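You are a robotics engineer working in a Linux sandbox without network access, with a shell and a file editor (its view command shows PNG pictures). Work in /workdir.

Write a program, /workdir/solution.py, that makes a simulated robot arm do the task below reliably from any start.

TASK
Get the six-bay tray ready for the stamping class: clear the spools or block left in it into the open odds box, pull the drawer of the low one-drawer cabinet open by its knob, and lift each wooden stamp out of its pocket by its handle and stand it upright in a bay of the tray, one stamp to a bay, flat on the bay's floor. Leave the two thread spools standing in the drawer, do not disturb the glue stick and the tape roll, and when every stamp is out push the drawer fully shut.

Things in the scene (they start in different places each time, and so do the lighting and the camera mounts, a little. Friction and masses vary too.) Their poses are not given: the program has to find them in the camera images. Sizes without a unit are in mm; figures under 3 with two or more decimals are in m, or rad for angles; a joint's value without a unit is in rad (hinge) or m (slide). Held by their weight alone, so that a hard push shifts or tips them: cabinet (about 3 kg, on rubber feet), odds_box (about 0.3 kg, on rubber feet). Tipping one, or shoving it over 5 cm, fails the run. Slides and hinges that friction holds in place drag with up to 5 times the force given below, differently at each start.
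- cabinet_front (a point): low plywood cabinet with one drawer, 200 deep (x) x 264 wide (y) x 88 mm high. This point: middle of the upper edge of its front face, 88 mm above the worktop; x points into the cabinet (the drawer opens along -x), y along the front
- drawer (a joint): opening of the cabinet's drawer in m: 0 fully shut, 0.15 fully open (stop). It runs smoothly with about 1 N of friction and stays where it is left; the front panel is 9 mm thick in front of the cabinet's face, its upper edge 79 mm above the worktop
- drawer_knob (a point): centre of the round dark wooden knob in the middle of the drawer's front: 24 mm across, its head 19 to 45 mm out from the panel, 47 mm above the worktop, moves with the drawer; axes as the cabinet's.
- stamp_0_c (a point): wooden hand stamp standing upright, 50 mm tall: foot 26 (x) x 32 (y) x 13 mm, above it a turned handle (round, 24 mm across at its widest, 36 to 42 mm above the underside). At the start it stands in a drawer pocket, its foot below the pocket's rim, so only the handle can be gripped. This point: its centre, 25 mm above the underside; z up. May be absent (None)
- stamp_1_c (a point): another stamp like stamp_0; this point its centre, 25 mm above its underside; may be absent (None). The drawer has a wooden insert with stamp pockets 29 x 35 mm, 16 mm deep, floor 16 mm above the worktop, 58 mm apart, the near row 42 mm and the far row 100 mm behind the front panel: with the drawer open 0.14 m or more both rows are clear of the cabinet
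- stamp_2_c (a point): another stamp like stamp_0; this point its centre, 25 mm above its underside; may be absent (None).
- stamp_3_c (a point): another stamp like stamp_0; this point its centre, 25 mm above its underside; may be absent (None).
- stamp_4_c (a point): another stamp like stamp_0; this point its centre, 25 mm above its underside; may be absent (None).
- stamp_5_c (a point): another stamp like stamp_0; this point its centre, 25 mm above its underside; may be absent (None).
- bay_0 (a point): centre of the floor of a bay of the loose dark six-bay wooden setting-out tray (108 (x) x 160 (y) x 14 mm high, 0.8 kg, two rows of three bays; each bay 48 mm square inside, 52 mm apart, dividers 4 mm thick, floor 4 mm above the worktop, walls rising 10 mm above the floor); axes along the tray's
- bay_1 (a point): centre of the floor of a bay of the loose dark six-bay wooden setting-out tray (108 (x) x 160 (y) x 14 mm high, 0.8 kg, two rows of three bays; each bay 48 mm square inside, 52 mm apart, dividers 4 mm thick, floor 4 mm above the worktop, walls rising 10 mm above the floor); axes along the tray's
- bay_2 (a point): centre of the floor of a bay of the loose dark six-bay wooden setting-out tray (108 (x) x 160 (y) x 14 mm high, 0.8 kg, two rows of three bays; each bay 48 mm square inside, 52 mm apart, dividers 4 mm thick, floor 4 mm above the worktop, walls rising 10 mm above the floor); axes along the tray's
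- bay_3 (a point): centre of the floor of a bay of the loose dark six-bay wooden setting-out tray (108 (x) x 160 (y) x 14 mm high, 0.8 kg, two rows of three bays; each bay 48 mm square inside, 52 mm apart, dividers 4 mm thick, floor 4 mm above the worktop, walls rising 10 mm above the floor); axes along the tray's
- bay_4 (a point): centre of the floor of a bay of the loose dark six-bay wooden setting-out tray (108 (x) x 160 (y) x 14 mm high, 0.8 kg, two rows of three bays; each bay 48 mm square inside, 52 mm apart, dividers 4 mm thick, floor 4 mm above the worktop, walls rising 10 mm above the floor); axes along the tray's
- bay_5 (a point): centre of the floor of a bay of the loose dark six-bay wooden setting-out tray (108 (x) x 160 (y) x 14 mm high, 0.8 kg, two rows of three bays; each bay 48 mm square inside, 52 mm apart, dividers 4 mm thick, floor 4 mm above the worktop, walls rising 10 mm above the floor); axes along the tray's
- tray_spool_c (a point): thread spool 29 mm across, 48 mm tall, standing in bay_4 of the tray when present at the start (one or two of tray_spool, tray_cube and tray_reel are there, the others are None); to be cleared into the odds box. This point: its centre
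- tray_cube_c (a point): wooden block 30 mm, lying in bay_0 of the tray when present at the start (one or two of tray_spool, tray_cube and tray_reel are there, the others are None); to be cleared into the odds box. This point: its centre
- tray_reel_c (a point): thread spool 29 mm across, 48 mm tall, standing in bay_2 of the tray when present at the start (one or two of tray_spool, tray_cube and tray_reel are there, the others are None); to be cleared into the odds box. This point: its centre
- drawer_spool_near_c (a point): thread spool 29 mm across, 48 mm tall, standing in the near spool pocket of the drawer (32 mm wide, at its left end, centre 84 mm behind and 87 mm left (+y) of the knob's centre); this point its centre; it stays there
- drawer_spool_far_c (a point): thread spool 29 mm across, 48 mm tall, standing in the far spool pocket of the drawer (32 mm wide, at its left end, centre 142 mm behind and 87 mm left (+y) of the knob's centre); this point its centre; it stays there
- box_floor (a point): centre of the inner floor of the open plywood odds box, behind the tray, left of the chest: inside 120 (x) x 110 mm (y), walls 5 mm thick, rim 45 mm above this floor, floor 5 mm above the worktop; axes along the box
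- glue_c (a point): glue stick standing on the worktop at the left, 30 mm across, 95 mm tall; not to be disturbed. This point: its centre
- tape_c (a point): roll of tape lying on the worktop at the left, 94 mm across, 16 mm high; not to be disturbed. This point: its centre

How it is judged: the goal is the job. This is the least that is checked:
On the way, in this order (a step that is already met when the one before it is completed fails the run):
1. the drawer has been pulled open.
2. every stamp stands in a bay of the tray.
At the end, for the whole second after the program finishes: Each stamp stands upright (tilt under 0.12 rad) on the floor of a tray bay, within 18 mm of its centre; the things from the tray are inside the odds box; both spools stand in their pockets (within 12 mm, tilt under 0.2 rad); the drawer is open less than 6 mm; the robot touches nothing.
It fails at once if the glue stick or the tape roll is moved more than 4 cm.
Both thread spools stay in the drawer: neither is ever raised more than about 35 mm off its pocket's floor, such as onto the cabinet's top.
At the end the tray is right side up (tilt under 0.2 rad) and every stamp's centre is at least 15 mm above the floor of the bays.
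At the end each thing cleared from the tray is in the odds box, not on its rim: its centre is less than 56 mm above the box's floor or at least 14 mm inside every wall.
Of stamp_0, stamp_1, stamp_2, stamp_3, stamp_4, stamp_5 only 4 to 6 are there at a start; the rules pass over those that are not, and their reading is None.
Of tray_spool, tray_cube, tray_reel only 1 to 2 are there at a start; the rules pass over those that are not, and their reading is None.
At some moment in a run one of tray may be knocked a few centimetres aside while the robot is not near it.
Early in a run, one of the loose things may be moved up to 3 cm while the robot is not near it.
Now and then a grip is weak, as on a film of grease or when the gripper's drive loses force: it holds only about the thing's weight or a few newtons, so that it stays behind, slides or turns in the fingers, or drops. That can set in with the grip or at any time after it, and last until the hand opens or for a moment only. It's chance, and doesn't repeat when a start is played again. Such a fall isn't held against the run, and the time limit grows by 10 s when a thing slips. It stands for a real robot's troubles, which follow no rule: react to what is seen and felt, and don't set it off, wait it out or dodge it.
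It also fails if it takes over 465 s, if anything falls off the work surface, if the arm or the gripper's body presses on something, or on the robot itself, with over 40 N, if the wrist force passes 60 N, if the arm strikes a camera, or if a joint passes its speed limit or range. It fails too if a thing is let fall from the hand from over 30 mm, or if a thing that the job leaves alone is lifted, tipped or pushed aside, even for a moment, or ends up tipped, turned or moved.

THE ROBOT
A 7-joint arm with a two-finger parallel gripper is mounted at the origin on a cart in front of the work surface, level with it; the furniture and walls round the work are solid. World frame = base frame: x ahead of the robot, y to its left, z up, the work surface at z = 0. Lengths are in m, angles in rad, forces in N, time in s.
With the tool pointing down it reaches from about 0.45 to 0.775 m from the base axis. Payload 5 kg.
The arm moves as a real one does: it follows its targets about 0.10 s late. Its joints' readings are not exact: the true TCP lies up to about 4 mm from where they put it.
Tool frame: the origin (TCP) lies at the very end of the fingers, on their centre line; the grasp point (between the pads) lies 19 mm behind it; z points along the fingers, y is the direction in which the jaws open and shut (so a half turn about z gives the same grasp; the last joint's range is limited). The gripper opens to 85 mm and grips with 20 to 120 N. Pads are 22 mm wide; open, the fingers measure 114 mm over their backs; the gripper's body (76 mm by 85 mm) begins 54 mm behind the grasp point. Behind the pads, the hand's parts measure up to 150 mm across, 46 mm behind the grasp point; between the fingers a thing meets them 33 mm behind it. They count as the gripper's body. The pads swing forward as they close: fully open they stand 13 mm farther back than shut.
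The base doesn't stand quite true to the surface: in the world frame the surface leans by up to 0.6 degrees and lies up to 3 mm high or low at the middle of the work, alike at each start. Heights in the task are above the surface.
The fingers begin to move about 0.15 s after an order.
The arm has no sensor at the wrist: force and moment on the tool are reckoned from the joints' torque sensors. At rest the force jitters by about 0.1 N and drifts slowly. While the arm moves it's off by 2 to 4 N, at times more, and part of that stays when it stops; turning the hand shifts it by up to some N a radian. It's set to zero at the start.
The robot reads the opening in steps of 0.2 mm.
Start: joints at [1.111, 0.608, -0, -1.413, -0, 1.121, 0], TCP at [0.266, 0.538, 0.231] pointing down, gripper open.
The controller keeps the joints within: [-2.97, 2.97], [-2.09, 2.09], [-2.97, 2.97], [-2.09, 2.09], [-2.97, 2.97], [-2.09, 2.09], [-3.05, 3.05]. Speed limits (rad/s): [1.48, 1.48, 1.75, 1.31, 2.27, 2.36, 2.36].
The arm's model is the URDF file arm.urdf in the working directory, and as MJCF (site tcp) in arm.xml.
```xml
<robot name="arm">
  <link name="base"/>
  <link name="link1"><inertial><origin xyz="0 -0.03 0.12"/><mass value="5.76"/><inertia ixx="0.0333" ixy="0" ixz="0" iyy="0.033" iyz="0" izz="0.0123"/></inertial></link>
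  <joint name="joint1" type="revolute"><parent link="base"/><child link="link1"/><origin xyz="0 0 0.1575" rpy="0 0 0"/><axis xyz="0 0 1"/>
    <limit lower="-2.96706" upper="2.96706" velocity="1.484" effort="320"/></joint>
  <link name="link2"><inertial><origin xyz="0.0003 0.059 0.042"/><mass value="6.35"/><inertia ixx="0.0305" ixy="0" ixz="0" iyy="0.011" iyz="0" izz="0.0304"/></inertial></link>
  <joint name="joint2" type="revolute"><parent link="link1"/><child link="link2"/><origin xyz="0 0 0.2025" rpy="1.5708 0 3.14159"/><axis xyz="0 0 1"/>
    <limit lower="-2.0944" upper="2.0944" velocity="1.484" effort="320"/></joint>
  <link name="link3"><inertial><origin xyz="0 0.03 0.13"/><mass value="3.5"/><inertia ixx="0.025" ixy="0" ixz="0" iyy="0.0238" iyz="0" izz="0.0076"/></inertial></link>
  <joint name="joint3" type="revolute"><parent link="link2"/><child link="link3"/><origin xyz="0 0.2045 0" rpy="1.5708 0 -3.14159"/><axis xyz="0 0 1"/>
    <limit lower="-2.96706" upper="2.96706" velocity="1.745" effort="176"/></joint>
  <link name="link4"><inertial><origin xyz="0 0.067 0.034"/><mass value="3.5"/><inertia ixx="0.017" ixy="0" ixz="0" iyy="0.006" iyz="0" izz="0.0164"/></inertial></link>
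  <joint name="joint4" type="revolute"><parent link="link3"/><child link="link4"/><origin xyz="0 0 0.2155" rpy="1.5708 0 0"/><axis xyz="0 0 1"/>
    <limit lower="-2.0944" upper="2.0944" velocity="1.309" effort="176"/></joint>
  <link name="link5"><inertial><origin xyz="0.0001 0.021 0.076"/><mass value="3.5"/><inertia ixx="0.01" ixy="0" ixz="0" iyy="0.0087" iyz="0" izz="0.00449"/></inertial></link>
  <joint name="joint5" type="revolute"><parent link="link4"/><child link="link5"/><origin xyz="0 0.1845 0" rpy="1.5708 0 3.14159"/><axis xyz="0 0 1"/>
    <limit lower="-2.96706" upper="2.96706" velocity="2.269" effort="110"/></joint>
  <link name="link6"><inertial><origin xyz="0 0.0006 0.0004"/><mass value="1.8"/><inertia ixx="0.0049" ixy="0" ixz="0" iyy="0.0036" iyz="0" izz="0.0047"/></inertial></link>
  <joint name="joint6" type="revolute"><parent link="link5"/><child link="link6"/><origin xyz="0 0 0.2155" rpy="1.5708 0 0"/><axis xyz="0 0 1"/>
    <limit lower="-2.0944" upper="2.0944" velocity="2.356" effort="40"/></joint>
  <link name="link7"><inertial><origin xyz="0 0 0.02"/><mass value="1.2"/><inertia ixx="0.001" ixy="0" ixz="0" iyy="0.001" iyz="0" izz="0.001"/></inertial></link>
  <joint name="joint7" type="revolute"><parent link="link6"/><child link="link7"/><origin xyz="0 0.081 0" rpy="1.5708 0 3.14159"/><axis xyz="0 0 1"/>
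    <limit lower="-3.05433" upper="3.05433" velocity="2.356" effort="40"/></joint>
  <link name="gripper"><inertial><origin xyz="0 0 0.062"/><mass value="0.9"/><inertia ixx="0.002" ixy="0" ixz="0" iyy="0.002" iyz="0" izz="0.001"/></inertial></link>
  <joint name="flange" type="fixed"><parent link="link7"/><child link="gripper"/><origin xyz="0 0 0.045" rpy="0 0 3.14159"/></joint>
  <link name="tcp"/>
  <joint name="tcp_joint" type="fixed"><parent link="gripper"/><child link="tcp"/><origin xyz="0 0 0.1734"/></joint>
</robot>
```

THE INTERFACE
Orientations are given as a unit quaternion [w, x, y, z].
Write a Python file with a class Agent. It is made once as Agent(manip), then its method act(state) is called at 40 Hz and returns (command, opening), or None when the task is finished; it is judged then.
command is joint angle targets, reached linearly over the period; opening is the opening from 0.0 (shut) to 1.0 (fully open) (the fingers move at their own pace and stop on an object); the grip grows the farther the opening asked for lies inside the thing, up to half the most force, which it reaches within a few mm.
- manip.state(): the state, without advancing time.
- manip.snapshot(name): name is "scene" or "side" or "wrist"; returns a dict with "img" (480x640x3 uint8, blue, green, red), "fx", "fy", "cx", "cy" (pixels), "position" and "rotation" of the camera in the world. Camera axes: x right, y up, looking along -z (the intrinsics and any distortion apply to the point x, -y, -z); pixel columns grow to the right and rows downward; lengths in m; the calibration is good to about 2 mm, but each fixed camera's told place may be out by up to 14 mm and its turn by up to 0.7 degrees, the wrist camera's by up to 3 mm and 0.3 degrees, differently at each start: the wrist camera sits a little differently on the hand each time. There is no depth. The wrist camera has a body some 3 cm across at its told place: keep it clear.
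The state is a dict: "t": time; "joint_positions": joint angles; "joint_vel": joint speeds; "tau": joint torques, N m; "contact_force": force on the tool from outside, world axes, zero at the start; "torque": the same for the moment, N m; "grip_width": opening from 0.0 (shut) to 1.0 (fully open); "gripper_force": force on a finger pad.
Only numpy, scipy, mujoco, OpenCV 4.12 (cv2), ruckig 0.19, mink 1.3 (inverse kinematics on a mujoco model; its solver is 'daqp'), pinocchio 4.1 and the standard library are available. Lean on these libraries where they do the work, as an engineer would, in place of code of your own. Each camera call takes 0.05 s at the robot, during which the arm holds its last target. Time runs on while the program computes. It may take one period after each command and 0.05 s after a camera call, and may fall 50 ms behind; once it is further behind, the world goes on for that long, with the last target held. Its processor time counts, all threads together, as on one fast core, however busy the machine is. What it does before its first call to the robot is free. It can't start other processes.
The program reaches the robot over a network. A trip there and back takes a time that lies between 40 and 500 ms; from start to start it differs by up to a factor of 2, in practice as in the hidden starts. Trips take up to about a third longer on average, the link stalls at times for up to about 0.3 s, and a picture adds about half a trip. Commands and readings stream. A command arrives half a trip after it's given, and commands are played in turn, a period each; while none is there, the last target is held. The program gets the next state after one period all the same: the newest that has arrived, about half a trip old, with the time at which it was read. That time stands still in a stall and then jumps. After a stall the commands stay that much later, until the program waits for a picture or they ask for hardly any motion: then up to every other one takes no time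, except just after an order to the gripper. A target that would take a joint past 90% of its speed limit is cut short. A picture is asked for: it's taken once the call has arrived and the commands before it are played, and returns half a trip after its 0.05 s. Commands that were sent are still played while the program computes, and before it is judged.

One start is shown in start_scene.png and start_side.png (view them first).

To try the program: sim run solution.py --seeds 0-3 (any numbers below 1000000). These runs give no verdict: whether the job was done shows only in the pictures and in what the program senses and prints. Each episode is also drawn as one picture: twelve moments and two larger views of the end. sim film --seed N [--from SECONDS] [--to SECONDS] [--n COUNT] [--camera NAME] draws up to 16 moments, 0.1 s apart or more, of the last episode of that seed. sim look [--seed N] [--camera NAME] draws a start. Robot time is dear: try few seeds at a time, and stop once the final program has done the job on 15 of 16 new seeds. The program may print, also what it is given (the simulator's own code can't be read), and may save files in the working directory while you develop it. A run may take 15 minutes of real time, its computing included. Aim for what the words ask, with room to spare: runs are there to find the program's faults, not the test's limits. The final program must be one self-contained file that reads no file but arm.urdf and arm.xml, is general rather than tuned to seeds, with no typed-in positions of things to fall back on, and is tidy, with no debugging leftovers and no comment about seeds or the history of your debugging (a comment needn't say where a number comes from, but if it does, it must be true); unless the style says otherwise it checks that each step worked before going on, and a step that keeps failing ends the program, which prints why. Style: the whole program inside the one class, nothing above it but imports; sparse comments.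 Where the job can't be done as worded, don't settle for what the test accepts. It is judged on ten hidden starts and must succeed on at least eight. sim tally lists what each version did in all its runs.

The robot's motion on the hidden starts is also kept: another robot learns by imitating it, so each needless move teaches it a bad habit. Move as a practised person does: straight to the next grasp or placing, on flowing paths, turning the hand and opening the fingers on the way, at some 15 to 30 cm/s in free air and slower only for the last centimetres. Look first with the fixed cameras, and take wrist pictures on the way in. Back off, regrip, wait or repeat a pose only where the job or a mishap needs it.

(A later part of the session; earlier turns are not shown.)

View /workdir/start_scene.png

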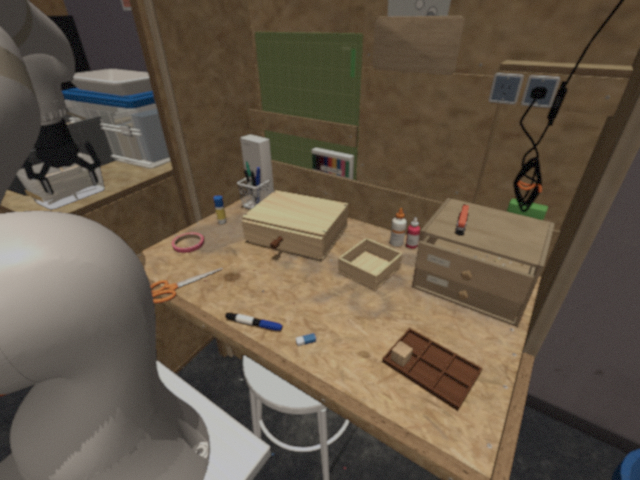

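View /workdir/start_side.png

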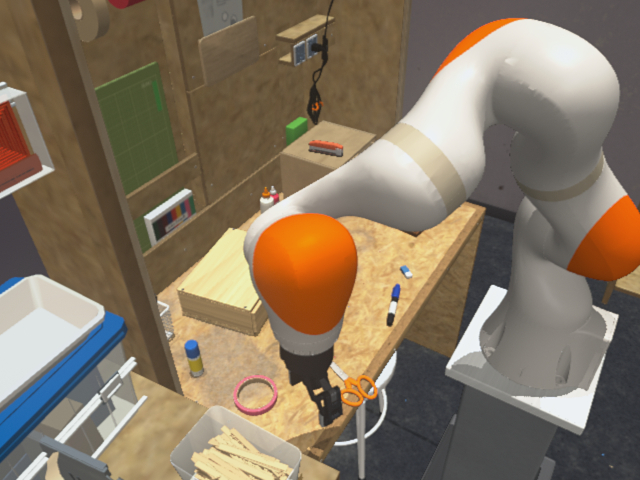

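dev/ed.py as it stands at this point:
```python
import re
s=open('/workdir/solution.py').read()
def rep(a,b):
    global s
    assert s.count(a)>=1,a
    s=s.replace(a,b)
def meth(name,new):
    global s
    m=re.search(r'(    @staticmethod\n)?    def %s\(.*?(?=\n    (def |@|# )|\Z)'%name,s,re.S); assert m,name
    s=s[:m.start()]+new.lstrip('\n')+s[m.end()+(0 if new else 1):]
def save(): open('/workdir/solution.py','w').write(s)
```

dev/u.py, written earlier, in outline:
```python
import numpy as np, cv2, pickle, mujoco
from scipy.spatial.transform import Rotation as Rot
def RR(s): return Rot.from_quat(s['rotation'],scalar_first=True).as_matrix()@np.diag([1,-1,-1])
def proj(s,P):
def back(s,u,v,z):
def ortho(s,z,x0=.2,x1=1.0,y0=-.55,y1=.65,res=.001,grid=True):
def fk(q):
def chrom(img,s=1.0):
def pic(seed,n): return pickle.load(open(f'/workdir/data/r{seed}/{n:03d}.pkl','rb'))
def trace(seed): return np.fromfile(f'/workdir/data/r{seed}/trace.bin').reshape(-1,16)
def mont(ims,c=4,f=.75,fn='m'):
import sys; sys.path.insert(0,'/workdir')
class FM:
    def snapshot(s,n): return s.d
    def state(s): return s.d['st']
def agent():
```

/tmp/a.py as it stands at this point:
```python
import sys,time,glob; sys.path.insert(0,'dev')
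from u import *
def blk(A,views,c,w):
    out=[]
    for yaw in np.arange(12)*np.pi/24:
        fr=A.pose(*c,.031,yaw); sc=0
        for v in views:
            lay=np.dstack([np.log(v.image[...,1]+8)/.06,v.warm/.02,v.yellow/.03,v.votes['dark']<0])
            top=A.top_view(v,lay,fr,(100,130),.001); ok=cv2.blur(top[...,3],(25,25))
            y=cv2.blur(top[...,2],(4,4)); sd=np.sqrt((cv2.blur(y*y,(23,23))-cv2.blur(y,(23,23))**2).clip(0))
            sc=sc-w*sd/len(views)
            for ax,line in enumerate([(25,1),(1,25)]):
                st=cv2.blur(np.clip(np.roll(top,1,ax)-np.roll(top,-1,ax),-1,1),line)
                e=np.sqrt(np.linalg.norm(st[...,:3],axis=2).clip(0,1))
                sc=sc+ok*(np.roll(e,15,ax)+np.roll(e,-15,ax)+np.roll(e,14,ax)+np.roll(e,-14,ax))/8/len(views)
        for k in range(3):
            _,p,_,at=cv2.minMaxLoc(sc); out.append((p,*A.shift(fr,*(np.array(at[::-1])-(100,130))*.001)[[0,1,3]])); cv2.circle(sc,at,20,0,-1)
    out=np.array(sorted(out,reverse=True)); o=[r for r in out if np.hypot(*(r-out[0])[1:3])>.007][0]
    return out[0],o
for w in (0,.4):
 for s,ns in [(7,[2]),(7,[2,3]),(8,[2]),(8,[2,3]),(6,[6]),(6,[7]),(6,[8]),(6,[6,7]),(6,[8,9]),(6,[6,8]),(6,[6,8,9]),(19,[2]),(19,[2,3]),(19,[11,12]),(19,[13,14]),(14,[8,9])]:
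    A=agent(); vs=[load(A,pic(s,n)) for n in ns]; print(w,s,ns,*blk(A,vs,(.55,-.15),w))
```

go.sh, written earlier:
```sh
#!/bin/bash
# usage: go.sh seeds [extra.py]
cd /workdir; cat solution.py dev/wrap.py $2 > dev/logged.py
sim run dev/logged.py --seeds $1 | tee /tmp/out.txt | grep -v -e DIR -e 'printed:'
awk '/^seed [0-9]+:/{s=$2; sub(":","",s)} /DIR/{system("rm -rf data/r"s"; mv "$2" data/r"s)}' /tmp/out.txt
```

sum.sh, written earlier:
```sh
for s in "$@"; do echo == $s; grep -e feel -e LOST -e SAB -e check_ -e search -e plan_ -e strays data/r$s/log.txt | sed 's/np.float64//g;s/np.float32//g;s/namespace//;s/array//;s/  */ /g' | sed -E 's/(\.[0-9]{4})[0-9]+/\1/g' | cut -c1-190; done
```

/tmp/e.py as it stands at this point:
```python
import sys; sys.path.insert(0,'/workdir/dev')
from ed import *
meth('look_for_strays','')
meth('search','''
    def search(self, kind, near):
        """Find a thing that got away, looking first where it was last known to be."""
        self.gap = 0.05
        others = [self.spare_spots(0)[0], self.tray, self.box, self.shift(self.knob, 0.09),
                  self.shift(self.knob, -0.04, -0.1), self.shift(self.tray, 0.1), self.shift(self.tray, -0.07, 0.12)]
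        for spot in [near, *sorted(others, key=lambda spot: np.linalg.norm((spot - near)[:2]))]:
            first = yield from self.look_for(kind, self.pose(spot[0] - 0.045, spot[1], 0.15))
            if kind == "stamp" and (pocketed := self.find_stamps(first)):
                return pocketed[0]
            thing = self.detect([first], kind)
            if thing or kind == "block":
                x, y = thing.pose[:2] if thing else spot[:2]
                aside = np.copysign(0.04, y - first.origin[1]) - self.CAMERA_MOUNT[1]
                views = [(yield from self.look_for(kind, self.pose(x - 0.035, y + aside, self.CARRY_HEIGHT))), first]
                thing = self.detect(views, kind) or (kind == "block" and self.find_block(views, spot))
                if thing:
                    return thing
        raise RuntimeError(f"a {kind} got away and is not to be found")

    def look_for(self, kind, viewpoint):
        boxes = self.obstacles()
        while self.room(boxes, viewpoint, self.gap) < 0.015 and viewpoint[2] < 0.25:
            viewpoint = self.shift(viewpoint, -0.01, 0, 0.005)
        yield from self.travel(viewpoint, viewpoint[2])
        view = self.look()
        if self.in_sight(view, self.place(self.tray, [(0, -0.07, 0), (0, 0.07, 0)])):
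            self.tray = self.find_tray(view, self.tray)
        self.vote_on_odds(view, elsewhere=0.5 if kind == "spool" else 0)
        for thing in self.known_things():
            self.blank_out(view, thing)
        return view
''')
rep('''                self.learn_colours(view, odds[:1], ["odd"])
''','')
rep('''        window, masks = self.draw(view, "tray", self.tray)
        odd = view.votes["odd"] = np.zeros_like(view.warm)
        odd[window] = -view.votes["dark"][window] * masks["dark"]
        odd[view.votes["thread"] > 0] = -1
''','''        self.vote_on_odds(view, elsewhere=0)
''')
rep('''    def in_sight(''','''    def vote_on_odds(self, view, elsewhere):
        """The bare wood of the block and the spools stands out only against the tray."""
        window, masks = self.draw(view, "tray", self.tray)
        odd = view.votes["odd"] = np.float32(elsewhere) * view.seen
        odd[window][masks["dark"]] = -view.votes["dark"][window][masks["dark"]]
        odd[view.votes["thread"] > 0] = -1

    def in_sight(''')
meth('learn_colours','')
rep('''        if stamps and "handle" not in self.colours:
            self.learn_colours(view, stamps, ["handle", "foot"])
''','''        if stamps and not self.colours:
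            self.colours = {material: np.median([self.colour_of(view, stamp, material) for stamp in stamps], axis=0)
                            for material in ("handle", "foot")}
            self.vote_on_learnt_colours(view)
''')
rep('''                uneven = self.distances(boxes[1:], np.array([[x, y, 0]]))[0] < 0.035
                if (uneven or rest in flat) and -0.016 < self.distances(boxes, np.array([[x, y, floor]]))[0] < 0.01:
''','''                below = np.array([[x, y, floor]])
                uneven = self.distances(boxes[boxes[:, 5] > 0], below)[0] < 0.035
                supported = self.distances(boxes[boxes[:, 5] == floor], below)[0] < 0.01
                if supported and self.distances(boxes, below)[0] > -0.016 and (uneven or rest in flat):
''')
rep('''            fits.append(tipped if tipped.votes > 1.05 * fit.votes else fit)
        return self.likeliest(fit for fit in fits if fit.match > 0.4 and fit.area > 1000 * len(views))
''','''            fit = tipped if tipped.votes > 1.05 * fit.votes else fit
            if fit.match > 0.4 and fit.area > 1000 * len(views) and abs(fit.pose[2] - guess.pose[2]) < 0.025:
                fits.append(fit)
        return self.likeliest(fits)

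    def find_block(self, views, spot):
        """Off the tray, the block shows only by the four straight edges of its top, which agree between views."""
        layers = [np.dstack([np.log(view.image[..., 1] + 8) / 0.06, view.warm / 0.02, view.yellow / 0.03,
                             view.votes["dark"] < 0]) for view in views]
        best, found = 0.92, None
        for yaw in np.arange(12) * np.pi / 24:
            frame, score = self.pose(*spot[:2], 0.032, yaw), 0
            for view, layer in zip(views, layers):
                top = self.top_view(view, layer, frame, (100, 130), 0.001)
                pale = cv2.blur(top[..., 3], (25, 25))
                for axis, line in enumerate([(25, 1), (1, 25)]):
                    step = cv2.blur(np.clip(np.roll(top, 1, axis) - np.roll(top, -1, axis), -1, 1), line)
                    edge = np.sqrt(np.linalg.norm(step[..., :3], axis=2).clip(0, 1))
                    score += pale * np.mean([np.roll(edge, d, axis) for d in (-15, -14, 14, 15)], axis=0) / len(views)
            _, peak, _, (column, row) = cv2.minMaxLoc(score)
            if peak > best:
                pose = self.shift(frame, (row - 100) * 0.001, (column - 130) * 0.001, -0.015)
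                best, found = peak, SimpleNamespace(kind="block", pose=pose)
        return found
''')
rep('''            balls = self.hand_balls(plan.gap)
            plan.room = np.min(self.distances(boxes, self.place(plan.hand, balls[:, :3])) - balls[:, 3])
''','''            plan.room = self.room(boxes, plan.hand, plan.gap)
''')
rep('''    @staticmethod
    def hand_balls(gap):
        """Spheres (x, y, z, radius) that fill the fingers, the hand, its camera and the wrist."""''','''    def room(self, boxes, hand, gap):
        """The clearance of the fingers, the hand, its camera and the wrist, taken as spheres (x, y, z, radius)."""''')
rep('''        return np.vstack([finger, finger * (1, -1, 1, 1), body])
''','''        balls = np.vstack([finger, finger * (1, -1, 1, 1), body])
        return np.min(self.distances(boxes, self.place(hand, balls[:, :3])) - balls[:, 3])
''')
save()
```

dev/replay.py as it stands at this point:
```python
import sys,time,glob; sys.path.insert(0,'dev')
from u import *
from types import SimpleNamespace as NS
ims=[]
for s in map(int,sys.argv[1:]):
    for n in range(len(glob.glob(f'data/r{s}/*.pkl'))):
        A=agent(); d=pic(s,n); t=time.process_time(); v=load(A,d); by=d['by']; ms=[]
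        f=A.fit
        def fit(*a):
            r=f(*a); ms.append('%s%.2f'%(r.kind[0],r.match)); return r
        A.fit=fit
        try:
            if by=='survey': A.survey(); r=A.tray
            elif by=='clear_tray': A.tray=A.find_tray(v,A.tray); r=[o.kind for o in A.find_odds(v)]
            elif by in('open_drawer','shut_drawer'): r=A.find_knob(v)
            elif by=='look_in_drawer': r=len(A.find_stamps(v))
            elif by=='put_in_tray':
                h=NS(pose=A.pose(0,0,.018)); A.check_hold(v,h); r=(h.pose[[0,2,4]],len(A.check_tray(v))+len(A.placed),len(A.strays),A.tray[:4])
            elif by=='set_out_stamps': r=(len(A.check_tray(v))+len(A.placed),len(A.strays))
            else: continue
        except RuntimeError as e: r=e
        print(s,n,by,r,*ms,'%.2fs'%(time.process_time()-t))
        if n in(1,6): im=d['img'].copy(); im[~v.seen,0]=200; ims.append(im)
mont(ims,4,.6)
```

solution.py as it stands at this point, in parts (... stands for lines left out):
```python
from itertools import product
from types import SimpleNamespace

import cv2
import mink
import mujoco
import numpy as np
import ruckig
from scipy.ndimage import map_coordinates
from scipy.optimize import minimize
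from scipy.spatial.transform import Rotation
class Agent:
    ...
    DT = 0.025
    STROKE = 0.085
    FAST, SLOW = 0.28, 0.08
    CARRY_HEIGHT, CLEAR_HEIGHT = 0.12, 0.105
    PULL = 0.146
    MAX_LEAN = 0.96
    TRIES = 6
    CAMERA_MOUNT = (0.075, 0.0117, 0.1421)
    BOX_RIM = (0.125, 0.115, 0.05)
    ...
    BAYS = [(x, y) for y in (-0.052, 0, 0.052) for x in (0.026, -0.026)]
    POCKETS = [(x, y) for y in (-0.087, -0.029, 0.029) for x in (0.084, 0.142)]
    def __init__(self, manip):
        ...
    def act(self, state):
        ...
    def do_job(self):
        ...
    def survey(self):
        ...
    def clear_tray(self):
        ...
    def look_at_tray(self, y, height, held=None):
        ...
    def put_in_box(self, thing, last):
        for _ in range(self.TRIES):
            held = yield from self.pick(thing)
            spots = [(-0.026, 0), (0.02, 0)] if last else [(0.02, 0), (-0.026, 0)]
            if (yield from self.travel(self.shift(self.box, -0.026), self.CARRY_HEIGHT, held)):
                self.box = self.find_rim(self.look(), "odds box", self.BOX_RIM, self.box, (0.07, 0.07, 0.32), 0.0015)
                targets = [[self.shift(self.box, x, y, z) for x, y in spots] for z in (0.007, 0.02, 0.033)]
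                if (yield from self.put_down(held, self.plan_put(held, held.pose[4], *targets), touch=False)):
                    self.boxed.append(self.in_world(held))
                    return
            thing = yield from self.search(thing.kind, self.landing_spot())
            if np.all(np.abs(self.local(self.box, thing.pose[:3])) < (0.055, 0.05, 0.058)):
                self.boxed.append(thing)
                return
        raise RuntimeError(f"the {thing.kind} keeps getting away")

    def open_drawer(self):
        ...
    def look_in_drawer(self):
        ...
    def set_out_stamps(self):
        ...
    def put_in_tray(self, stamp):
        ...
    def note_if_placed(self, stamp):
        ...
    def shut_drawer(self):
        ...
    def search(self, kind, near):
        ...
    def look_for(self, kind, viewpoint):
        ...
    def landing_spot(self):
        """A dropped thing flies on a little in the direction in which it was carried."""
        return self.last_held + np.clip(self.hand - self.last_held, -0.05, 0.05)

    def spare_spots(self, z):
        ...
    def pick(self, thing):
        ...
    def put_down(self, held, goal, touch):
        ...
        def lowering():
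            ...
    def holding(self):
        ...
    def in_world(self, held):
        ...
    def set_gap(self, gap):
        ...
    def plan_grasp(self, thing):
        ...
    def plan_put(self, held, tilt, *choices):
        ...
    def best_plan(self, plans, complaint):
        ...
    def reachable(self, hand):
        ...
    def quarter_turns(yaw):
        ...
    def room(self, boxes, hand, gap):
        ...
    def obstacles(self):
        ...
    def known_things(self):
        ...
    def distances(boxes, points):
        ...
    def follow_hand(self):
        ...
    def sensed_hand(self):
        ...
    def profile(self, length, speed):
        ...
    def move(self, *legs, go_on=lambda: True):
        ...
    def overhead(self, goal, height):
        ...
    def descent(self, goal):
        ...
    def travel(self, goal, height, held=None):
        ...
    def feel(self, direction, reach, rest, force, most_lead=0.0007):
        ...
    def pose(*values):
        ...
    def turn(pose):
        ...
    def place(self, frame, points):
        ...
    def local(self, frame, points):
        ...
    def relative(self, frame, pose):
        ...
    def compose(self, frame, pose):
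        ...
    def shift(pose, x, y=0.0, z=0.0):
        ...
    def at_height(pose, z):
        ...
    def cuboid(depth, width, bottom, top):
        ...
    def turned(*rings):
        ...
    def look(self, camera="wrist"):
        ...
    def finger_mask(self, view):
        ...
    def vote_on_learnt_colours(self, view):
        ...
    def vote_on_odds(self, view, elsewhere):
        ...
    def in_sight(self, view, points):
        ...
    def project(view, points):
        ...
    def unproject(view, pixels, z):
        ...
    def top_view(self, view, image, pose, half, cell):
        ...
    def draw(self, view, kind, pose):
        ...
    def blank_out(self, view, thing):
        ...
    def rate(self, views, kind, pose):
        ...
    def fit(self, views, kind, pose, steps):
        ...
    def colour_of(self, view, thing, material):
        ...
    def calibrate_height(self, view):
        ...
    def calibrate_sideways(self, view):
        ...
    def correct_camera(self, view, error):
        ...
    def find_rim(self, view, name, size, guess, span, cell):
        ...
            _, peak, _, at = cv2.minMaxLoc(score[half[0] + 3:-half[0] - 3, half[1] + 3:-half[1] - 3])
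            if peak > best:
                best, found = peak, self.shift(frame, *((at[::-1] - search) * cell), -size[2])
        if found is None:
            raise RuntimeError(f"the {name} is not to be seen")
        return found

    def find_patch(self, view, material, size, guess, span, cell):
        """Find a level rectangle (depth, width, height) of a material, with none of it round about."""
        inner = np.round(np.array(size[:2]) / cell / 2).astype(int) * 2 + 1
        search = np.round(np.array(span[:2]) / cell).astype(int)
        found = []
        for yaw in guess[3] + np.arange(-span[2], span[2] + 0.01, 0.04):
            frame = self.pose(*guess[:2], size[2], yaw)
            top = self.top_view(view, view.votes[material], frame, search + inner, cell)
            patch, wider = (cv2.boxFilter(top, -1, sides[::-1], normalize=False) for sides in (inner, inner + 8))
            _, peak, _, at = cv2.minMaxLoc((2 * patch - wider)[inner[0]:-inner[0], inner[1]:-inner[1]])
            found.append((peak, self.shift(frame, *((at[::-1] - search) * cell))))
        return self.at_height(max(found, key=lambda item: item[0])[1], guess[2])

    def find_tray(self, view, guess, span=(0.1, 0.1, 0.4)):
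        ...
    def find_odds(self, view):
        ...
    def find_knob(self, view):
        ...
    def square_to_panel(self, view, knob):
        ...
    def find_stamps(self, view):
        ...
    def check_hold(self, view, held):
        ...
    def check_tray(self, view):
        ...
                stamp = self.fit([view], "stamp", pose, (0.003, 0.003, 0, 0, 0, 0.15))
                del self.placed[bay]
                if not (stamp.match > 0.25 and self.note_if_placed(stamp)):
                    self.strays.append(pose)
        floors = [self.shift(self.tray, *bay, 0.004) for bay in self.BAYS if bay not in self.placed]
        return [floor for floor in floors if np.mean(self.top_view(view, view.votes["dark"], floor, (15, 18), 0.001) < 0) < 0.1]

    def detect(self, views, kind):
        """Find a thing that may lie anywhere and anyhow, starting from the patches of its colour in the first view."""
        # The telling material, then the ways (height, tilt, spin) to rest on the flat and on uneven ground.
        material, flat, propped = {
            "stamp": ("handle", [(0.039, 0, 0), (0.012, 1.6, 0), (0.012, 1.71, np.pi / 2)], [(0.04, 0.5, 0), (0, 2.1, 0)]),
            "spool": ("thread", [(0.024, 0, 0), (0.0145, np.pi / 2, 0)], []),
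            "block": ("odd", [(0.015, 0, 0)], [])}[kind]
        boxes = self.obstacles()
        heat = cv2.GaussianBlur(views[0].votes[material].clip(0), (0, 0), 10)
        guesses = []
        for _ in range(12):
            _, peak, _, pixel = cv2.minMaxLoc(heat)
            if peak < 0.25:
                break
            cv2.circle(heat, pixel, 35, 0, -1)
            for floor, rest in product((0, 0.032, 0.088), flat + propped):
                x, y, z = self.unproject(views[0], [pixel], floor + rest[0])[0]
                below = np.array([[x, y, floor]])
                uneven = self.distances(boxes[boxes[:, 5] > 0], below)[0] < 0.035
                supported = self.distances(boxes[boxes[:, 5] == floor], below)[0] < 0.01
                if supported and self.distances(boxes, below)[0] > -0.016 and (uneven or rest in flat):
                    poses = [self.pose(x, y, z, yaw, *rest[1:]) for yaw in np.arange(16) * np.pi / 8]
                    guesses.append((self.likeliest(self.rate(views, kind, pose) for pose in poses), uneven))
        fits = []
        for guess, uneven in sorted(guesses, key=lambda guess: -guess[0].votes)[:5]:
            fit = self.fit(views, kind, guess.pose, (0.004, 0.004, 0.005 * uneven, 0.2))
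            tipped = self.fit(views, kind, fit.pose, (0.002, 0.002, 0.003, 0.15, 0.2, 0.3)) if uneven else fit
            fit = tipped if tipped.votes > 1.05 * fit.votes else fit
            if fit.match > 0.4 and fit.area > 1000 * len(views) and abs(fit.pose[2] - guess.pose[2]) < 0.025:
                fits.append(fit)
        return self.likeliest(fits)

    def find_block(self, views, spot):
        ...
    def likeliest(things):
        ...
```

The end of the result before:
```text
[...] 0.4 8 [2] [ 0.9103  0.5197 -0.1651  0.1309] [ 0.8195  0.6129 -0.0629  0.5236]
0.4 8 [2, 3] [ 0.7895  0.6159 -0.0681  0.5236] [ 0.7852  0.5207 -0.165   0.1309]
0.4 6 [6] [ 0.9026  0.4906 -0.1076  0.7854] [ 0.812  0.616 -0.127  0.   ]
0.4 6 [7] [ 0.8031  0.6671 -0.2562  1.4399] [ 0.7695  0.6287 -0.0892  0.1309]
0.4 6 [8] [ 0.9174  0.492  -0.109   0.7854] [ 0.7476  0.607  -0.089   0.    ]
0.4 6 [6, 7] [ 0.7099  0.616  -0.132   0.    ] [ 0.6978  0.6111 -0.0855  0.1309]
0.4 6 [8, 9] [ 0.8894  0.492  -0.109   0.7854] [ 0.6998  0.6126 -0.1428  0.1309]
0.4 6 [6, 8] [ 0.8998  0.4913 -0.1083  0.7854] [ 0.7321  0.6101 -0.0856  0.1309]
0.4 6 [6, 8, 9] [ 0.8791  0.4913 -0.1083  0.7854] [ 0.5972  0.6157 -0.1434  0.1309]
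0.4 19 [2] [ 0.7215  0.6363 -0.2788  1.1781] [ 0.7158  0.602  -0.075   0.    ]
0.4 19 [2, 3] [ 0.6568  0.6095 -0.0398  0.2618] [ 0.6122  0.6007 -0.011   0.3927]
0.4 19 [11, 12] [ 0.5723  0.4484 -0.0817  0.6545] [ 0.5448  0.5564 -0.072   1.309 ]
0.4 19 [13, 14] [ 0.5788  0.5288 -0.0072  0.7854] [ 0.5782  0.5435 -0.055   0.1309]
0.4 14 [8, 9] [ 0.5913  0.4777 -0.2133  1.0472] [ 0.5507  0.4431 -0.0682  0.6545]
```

```bash
cd /workdir; cat > /tmp/e.py <<'E'
import sys; sys.path.insert(0,'/workdir/dev')
from ed import *
meth('find_block','''
    def find_block(self, views, spot):
        """Off the tray, the block shows only by its top: four straight edges round an even colour, in every view."""
        layers = [np.dstack([np.log(view.image[..., 1] + 8) / 0.06, view.warm / 0.02, view.yellow / 0.03,
                             view.votes["dark"] < 0]) for view in views]
        boxes = self.obstacles()
        best, found = 0.8, None
        for yaw in np.arange(12) * np.pi / 24:
            frame, score = self.pose(*spot[:2], 0.031, yaw), 0
            for view, layer in zip(views, layers):
                top = self.top_view(view, layer, frame, (120, 150), 0.001)
                pale, colour = cv2.blur(top[..., 3], (25, 25)), cv2.blur(top[..., 2], (4, 4))
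                score -= 0.25 * np.sqrt(np.abs(cv2.blur(colour ** 2, (23, 23)) - cv2.blur(colour, (23, 23)) ** 2))
                for axis, line in enumerate([(25, 1), (1, 25)]):
                    step = cv2.blur(np.clip(np.roll(top, 1, axis) - np.roll(top, -1, axis), -1, 1), line)
                    edge = np.sqrt(np.linalg.norm(step[..., :3], axis=2).clip(0, 1))
                    score += pale * np.mean([np.roll(edge, d, axis) for d in (-15, -14, 14, 15)], axis=0)
            for peak, (column, row) in self.peaks(score[20:-20, 20:-20] / len(views), best, 10):
                pose = self.shift(frame, (row - 100) * 0.001, (column - 130) * 0.001, -0.015)
                if self.distances(boxes, self.at_height(pose, 0.03)[None, :3])[0] > 0.013:
                    best, found = peak, SimpleNamespace(kind="block", pose=pose, match=peak)
                    break
        return found

    @staticmethod
    def peaks(heat, least, spacing):
        for _ in range(12):
            _, peak, _, pixel = cv2.minMaxLoc(heat)
            if peak < least:
                return
            yield peak, pixel
            cv2.circle(heat, pixel, spacing, 0, -1)
''')
rep('''        heat = cv2.GaussianBlur(views[0].votes[material].clip(0), (0, 0), 10)
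        guesses = []
        for _ in range(12):
            _, peak, _, pixel = cv2.minMaxLoc(heat)
            if peak < 0.25:
                break
            cv2.circle(heat, pixel, 35, 0, -1)
''','''        guesses = []
        for _, pixel in self.peaks(cv2.GaussianBlur(views[0].votes[material].clip(0), (0, 0), 10), 0.25, 35):
''')
import ed
a=ed.s.index('            thing = self.detect([first], kind)'); b=ed.s.index('        raise RuntimeError(f"a {kind} got away')
ed.s=ed.s[:a]+'''            thing = self.find_stray([first], kind, spot)
            if thing:
                x, y = thing.pose[:2]
                aside = np.copysign(0.04, y - first.origin[1]) - self.CAMERA_MOUNT[1]
                second = yield from self.look_for(kind, self.pose(x - 0.04, y + aside, self.CARRY_HEIGHT))
                thing = self.find_stray([second, first], kind, thing.pose)
            if thing:
                return thing
'''+ed.s[b:]
rep('''    def detect(self, views, kind):
        """Find a thing that may lie anywhere and anyhow, starting''','''    def find_stray(self, views, kind, spot):
        return self.find_by_colour(views, kind) or (self.find_block(views, spot) if kind == "block" else None)

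    def find_by_colour(self, views, kind):
        """Find a thing that may lie anyhow, starting''')
rep('spot[0] - 0.045','spot[0] - 0.055')
rep('np.clip(self.hand - self.last_held, -0.05, 0.05)','np.clip(self.hand - self.last_held, -0.05, 0.02)')
save()
E
python /tmp/e.py; sed -i 's/A.detect/A.find_by_colour/g' dev/det.py
cat > /tmp/a.py <<'E'
import sys,time,glob; sys.path.insert(0,'dev')
from u import *
for s,ns in [(7,[2]),(7,[3]),(7,[2,3]),(8,[2]),(8,[3]),(8,[2,3]),(6,[6]),(6,[7]),(6,[8]),(6,[9]),(6,[6,7]),(6,[8,9]),(6,[6,8]),(19,[2]),(19,[3]),(19,[2,3]),(19,[11,12]),(19,[13,14]),(6,[2]),(6,[2,3])]:
    A=agent(); vs=[load(A,pic(s,n)) for n in ns]; print(s,ns,A.find_block(vs,(.55,-.15)))
E
python /tmp/a.py
```

```text
7 [2] namespace(kind='block', pose=array([ 0.4296, -0.1272,  0.016 ,  1.1781,  0.    ,  0.    ]), match=1.6367477178573608)
7 [3] namespace(kind='block', pose=array([ 0.4945, -0.1659,  0.016 ,  0.5236,  0.    ,  0.    ]), match=1.7049767971038818)
7 [2, 3] namespace(kind='block', pose=array([ 0.4945, -0.1659,  0.016 ,  0.5236,  0.    ,  0.    ]), match=1.5650520324707031)
8 [2] namespace(kind='block', pose=array([ 0.5197, -0.1651,  0.016 ,  0.1309,  0.    ,  0.    ]), match=1.943934679031372)
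8 [3] namespace(kind='block', pose=array([ 0.5206, -0.164 ,  0.016 ,  0.1309,  0.    ,  0.    ]), match=1.7196507453918457)
8 [2, 3] namespace(kind='block', pose=array([ 0.5207, -0.165 ,  0.016 ,  0.1309,  0.    ,  0.    ]), match=1.7889552116394043)
6 [6] namespace(kind='block', pose=array([ 0.4906, -0.1076,  0.016 ,  0.7854,  0.    ,  0.    ]), match=1.8929134607315063)
6 [7] namespace(kind='block', pose=array([ 0.4586, -0.1472,  0.016 ,  1.309 ,  0.    ,  0.    ]), match=1.6613984107971191)
6 [8] namespace(kind='block', pose=array([ 0.492 , -0.109 ,  0.016 ,  0.7854,  0.    ,  0.    ]), match=1.9349801540374756)
6 [9] namespace(kind='block', pose=array([ 0.492 , -0.109 ,  0.016 ,  0.7854,  0.    ,  0.    ]), match=1.8474318981170654)
6 [6, 7] namespace(kind='block', pose=array([ 0.616, -0.132,  0.016,  0.   ,  0.   ,  0.   ]), match=1.5080451965332031)
6 [8, 9] namespace(kind='block', pose=array([ 0.492 , -0.109 ,  0.016 ,  0.7854,  0.    ,  0.    ]), match=1.8912060260772705)
6 [6, 8] namespace(kind='block', pose=array([ 0.4913, -0.1083,  0.016 ,  0.7854,  0.    ,  0.    ]), match=1.8951141834259033)
19 [2] namespace(kind='block', pose=array([ 0.4774, -0.1808,  0.016 ,  1.4399,  0.    ,  0.    ]), match=1.6872353553771973)
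19 [3] namespace(kind='block', pose=array([ 0.4329, -0.0438,  0.016 ,  1.4399,  0.    ,  0.    ]), match=1.6811587810516357)
19 [2, 3] namespace(kind='block', pose=array([ 0.6163, -0.1446,  0.016 ,  1.4399,  0.    ,  0.    ]), match=1.4680051803588867)
19 [11, 12] namespace(kind='block', pose=array([ 0.5484, -0.0685,  0.016 ,  0.1309,  0.    ,  0.    ]), match=1.407168984413147)
19 [13, 14] namespace(kind='block', pose=array([ 0.504, -0.036,  0.016,  0.   ,  0.   ,  0.   ]), match=1.5175906419754028)
6 [2] namespace(kind='block', pose=array([ 0.5731, -0.2186,  0.016 ,  0.1309,  0.    ,  0.    ]), match=1.5853583812713623)
6 [2, 3] namespace(kind='block', pose=array([ 0.5576, -0.0754,  0.016 ,  1.309 ,  0.    ,  0.    ]), match=1.4967201948165894)
```

```bash
cd /workdir; sed -i 's/score += pale \* np.mean(\[np.roll(edge, d, axis) for d in (-15, -14, 14, 15)\], axis=0)/score += pale * sum(np.roll(edge, d, axis) for d in (-15, -14, 14, 15)) \/ 8/; s/best, found = 0.8, None/best, found = 0.6, None/' solution.py; python /tmp/a.py | sed 's/namespace.*array//'; python -c "
import sys; sys.path.insert(0,'dev')
from u import *
mont([pic(s,n)['img'] for s in (7,8) for n in (2,3)],4,.7)"
```

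View /workdir/pics/m.png

```text
7 [2] ([ 0.6206, -0.0736,  0.016 ,  1.4399,  0.    ,  0.    ]), match=0.7955811023712158)
7 [3] ([ 0.6201, -0.0772,  0.016 ,  0.1309,  0.    ,  0.    ]), match=0.7554759979248047)
7 [2, 3] ([ 0.62 , -0.057,  0.016,  0.   ,  0.   ,  0.   ]), match=0.750199556350708)
8 [2] ([ 0.5197, -0.1651,  0.016 ,  0.1309,  0.    ,  0.    ]), match=0.9439347982406616)
8 [3] ([ 0.6202, -0.1149,  0.016 ,  1.4399,  0.    ,  0.    ]), match=0.7891688346862793)
8 [2, 3] ([ 0.5207, -0.165 ,  0.016 ,  0.1309,  0.    ,  0.    ]), match=0.8448103666305542)
6 [6] ([ 0.4906, -0.1076,  0.016 ,  0.7854,  0.    ,  0.    ]), match=0.9265207052230835)
6 [7] ([ 0.6118, -0.0904,  0.016 ,  0.1309,  0.    ,  0.    ]), match=0.7728898525238037)
6 [8] ([ 0.492 , -0.109 ,  0.016 ,  0.7854,  0.    ,  0.    ]), match=0.9447102546691895)
6 [9] ([ 0.492 , -0.109 ,  0.016 ,  0.7854,  0.    ,  0.    ]), match=0.8953850865364075)
6 [6, 7] ([ 0.616, -0.132,  0.016,  0.   ,  0.   ,  0.   ]), match=0.7339701056480408)
6 [8, 9] ([ 0.492 , -0.109 ,  0.016 ,  0.7854,  0.    ,  0.    ]), match=0.9200476408004761)
6 [6, 8] ([ 0.4913, -0.1083,  0.016 ,  0.7854,  0.    ,  0.    ]), match=0.9258605241775513)
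19 [2] ([ 0.4774, -0.1808,  0.016 ,  1.4399,  0.    ,  0.    ]), match=0.7491128444671631)
19 [3] ([ 0.4329, -0.0438,  0.016 ,  1.4399,  0.    ,  0.    ]), match=0.7543082237243652)
19 [2, 3] ([ 0.6163, -0.1446,  0.016 ,  1.4399,  0.    ,  0.    ]), match=0.6286340355873108)
19 [11, 12] ([ 0.5484, -0.0685,  0.016 ,  0.1309,  0.    ,  0.    ]), match=0.6124987602233887)
19 [13, 14] ([ 0.5435, -0.055 ,  0.016 ,  0.1309,  0.    ,  0.    ]), match=0.6706351637840271)
6 [2] ([ 0.648, -0.085,  0.016,  0.   ,  0.   ,  0.   ]), match=0.7677985429763794)
6 [2, 3] ([ 0.5576, -0.0754,  0.016 ,  1.309 ,  0.    ,  0.    ]), match=0.6575235724449158)
```

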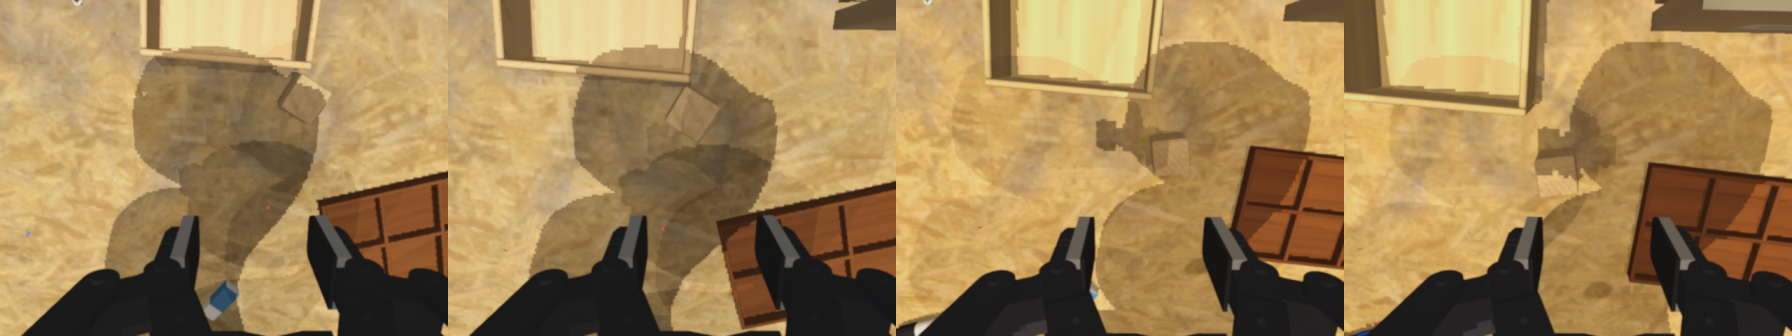

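```bash
cd /workdir; cat > /tmp/e.py <<'E'
import sys; sys.path.insert(0,'/workdir/dev')
from ed import *
rep('best, found = 0.6, None','best, found = 0.79, None')
rep('from itertools','from contextlib import suppress\nfrom itertools')
rep('''        self.vote_on_odds(view, elsewhere=0.5 if''','''        if self.in_sight(view, self.place(self.box, [(-0.04, -0.06, 0.05), (-0.04, 0.06, 0.05)])):
            with suppress(RuntimeError):
                self.find_box(view)
        self.vote_on_odds(view, elsewhere=0.5 if''')
rep('''self.box = self.find_rim(self.look(), "odds box", self.BOX_RIM, self.box, (0.07, 0.07, 0.32), 0.0015)''','self.find_box(self.look())')
rep('''    def find_patch(''','''    def find_box(self, view):
        self.box = self.find_rim(view, "odds box", self.BOX_RIM, self.box, (0.06, 0.06, 0.32), 0.0015)

    def find_patch(''')
save()
E
python /tmp/e.py; cat > /tmp/b.py <<'E'
import sys,time,glob; sys.path.insert(0,'dev')
from u import *
for s in (6,7,8,19):
  N=len(glob.glob(f'data/r{s}/*.pkl')); true=pic(s,N-1)['attrs']['box']
  for n in range(N):
    d=pic(s,n)
    if 'look_for' not in d['by']: continue
    A=agent(); v=load(A,d); b=A.box
    if A.in_sight(v,A.place(A.box,[(-0.04, -0.06, 0.05), (-0.04, 0.06, 0.05)])):
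        try: A.find_box(v); print(s,n,(b-true)[:4],(A.box-true)[:4], A.find_block([v],(.55,-.15)) if n<4 else '')
        except RuntimeError: print(s,n,'no')
E
python /tmp/b.py
(cat dev/sab.py; echo "KINDS=('stamp','spool','block'); NMAX=4; WHEN=[(.7,1.6),(1.3,2.2)]") > /tmp/sab1.py
time dev/go.sh 6,3,1 /tmp/sab1.py; bash dev/sum.sh 6 3 1 | grep -v -e 'hold \[ *-\?0\. ' -e ' 0.037 ,' | cut -c1-150
```

```text
6 2 [0.0124 0.0145 0.     0.04  ] [ 0.0002 -0.003   0.      0.    ] None
6 6 [0. 0. 0. 0.] [ 0.0002 -0.003   0.     -0.    ] 
6 7 [0. 0. 0. 0.] [ 0.0002 -0.003   0.     -0.    ] 
7 2 [-0.0164  0.0013  0.      0.    ] [ 0.0015 -0.0001  0.      0.    ] namespace(kind='block', pose=array([ 0.5656, -0.1509,  0.016 ,  1.0472,  0.    ,  0.    ]), match=0.8848856687545776)
7 3 [-0.0164  0.0013  0.      0.    ] [0.0016 0.0021 0.     0.04  ] namespace(kind='block', pose=array([ 0.5675, -0.1497,  0.016 ,  1.0472,  0.    ,  0.    ]), match=0.9148000478744507)
8 2 [ 0.012 -0.001  0.     0.   ] [ 0.0027 -0.0029  0.     -0.04  ] namespace(kind='block', pose=array([ 0.5197, -0.1651,  0.016 ,  0.1309,  0.    ,  0.    ]), match=0.9439347982406616)
19 2 [-0.0118  0.0065  0.      0.    ] [ 0.0134 -0.002   0.      0.    ] None
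19 3 [-0.0118  0.0065  0.      0.    ] [ 0.012  -0.0005  0.      0.    ] None
seed 6: stopped at 14.12 s: the arm or the gripper's body pressed on something with over 40 N (gripper body on drawer_chest_c0) (14.12 s, 0.86 s of it while the program computed)
  peaks (forces smoothed over 0.04 s; joint_speed as a share of its limit): {'wrist_N': 41.13, 'joint_speed': 0.53}
seed 3: stopped at 13.92 s: the arm or the gripper's body pressed on something with over 40 N (gripper body on drawer_chest_c0) (13.92 s, 0.62 s of it while the program computed)
  peaks (forces smoothed over 0.04 s; joint_speed as a share of its limit): {'wrist_N': 38.51, 'joint_speed': 0.47}
seed 1: ran (27.03 s, 0.94 s of it while the program computed)
  peaks (forces smoothed over 0.04 s; joint_speed as a share of its limit): {'wrist_N': 5.25, 'joint_speed': 0.66}
    Giving up: a spool got away and is not to be found
seed 1 drawn, picture: /workdir/pics/film_45_1.png
seed 3 drawn, picture: /workdir/pics/film_45_3.png
seed 6 drawn, picture: /workdir/pics/film_45_6.png
3 run
== 6
4.88 plan_grasp (hand=([ 0.4328, -0.3395, 0.02 , -0.1522, 0. , 0. ]), width=(0.0289), gap=(0.0469), grip=0.0275, can_stand=False, cost=(1.1427), room=
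6.67 SABOTAGE in 1.175
8.54 travel ('LOST', 0.0, 33.5)
9.61 pic 2 wrist look_for
11.38 pic 3 wrist look_for
11.93 search (kind='spool', pose=([ 0.5659, -0.2294, 0.0145, 1.63 , 1.5708, 0. ]), votes=(7977.0371), area=np.int64(10245), match=(0.5))
11.93 plan_grasp (hand=([ 0.5659, -0.2294, 0.0065, -1.5116, 0. , 0. ]), width=(0.0290), gap=(0.0470), grip=0.0275, can_stand=False, cost=(1.3667), roo
== 3
4.72 plan_grasp (hand=([ 0.3865, -0.3521, 0.02 , -0.2888, 0. , 0. ]), width=(0.0290), gap=(0.0470), grip=0.0275, can_stand=False, cost=(1.1424), room=
6.45 SABOTAGE in 1.35
8.68 travel ('LOST', 0.0, 28.9)
9.76 pic 2 wrist look_for
11.15 pic 3 wrist look_for
11.61 search (kind='spool', pose=([ 0.5598, -0.214 , 0.0145, 1.5237, 1.5708, 0. ]), votes=(7862.2978), area=np.int64(10250), match=(0.5))
11.61 plan_grasp (hand=([ 0.5598, -0.214 , 0.0065, 1.5237, 0. , 0. ]), width=(0.0290), gap=(0.047), grip=0.0275, can_stand=False, cost=(1.3685), room=
== 1
5.01 plan_grasp (hand=([ 0.404 , -0.3614, 0.02 , -0.091 , 0. , 0. ]), width=(0.0290), gap=(0.047), grip=0.0275, can_stand=False, cost=(1.1404), room=(
6.85 SABOTAGE in 1.1
8.87 travel ('LOST', 0.0, 32.8)
10.07 pic 2 wrist look_for
11.46 pic 3 wrist look_for
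13.04 pic 4 wrist look_for
14.80 pic 5 wrist look_for
16.74 pic 6 wrist look_for
18.37 pic 7 wrist look_for
20.49 pic 8 wrist look_for
23.26 pic 9 wrist look_for
24.98 pic 10 wrist look_for

real	1m15.156s
user	0m0.078s
sys	0m0.051s
```

```bash
cd /workdir; python -c "
import sys; sys.path.insert(0,'dev')
from u import *
mont([pic(1,n)['img'] for n in range(2,10)],4,.7)
for s in (6,3): a=pic(s,3)['attrs']; print(a['box'][:2]+a['box_to_chest'])
"
```

View /workdir/pics/m.png

```text
[ 0.7757 -0.3164]
[ 0.7412 -0.3168]
```

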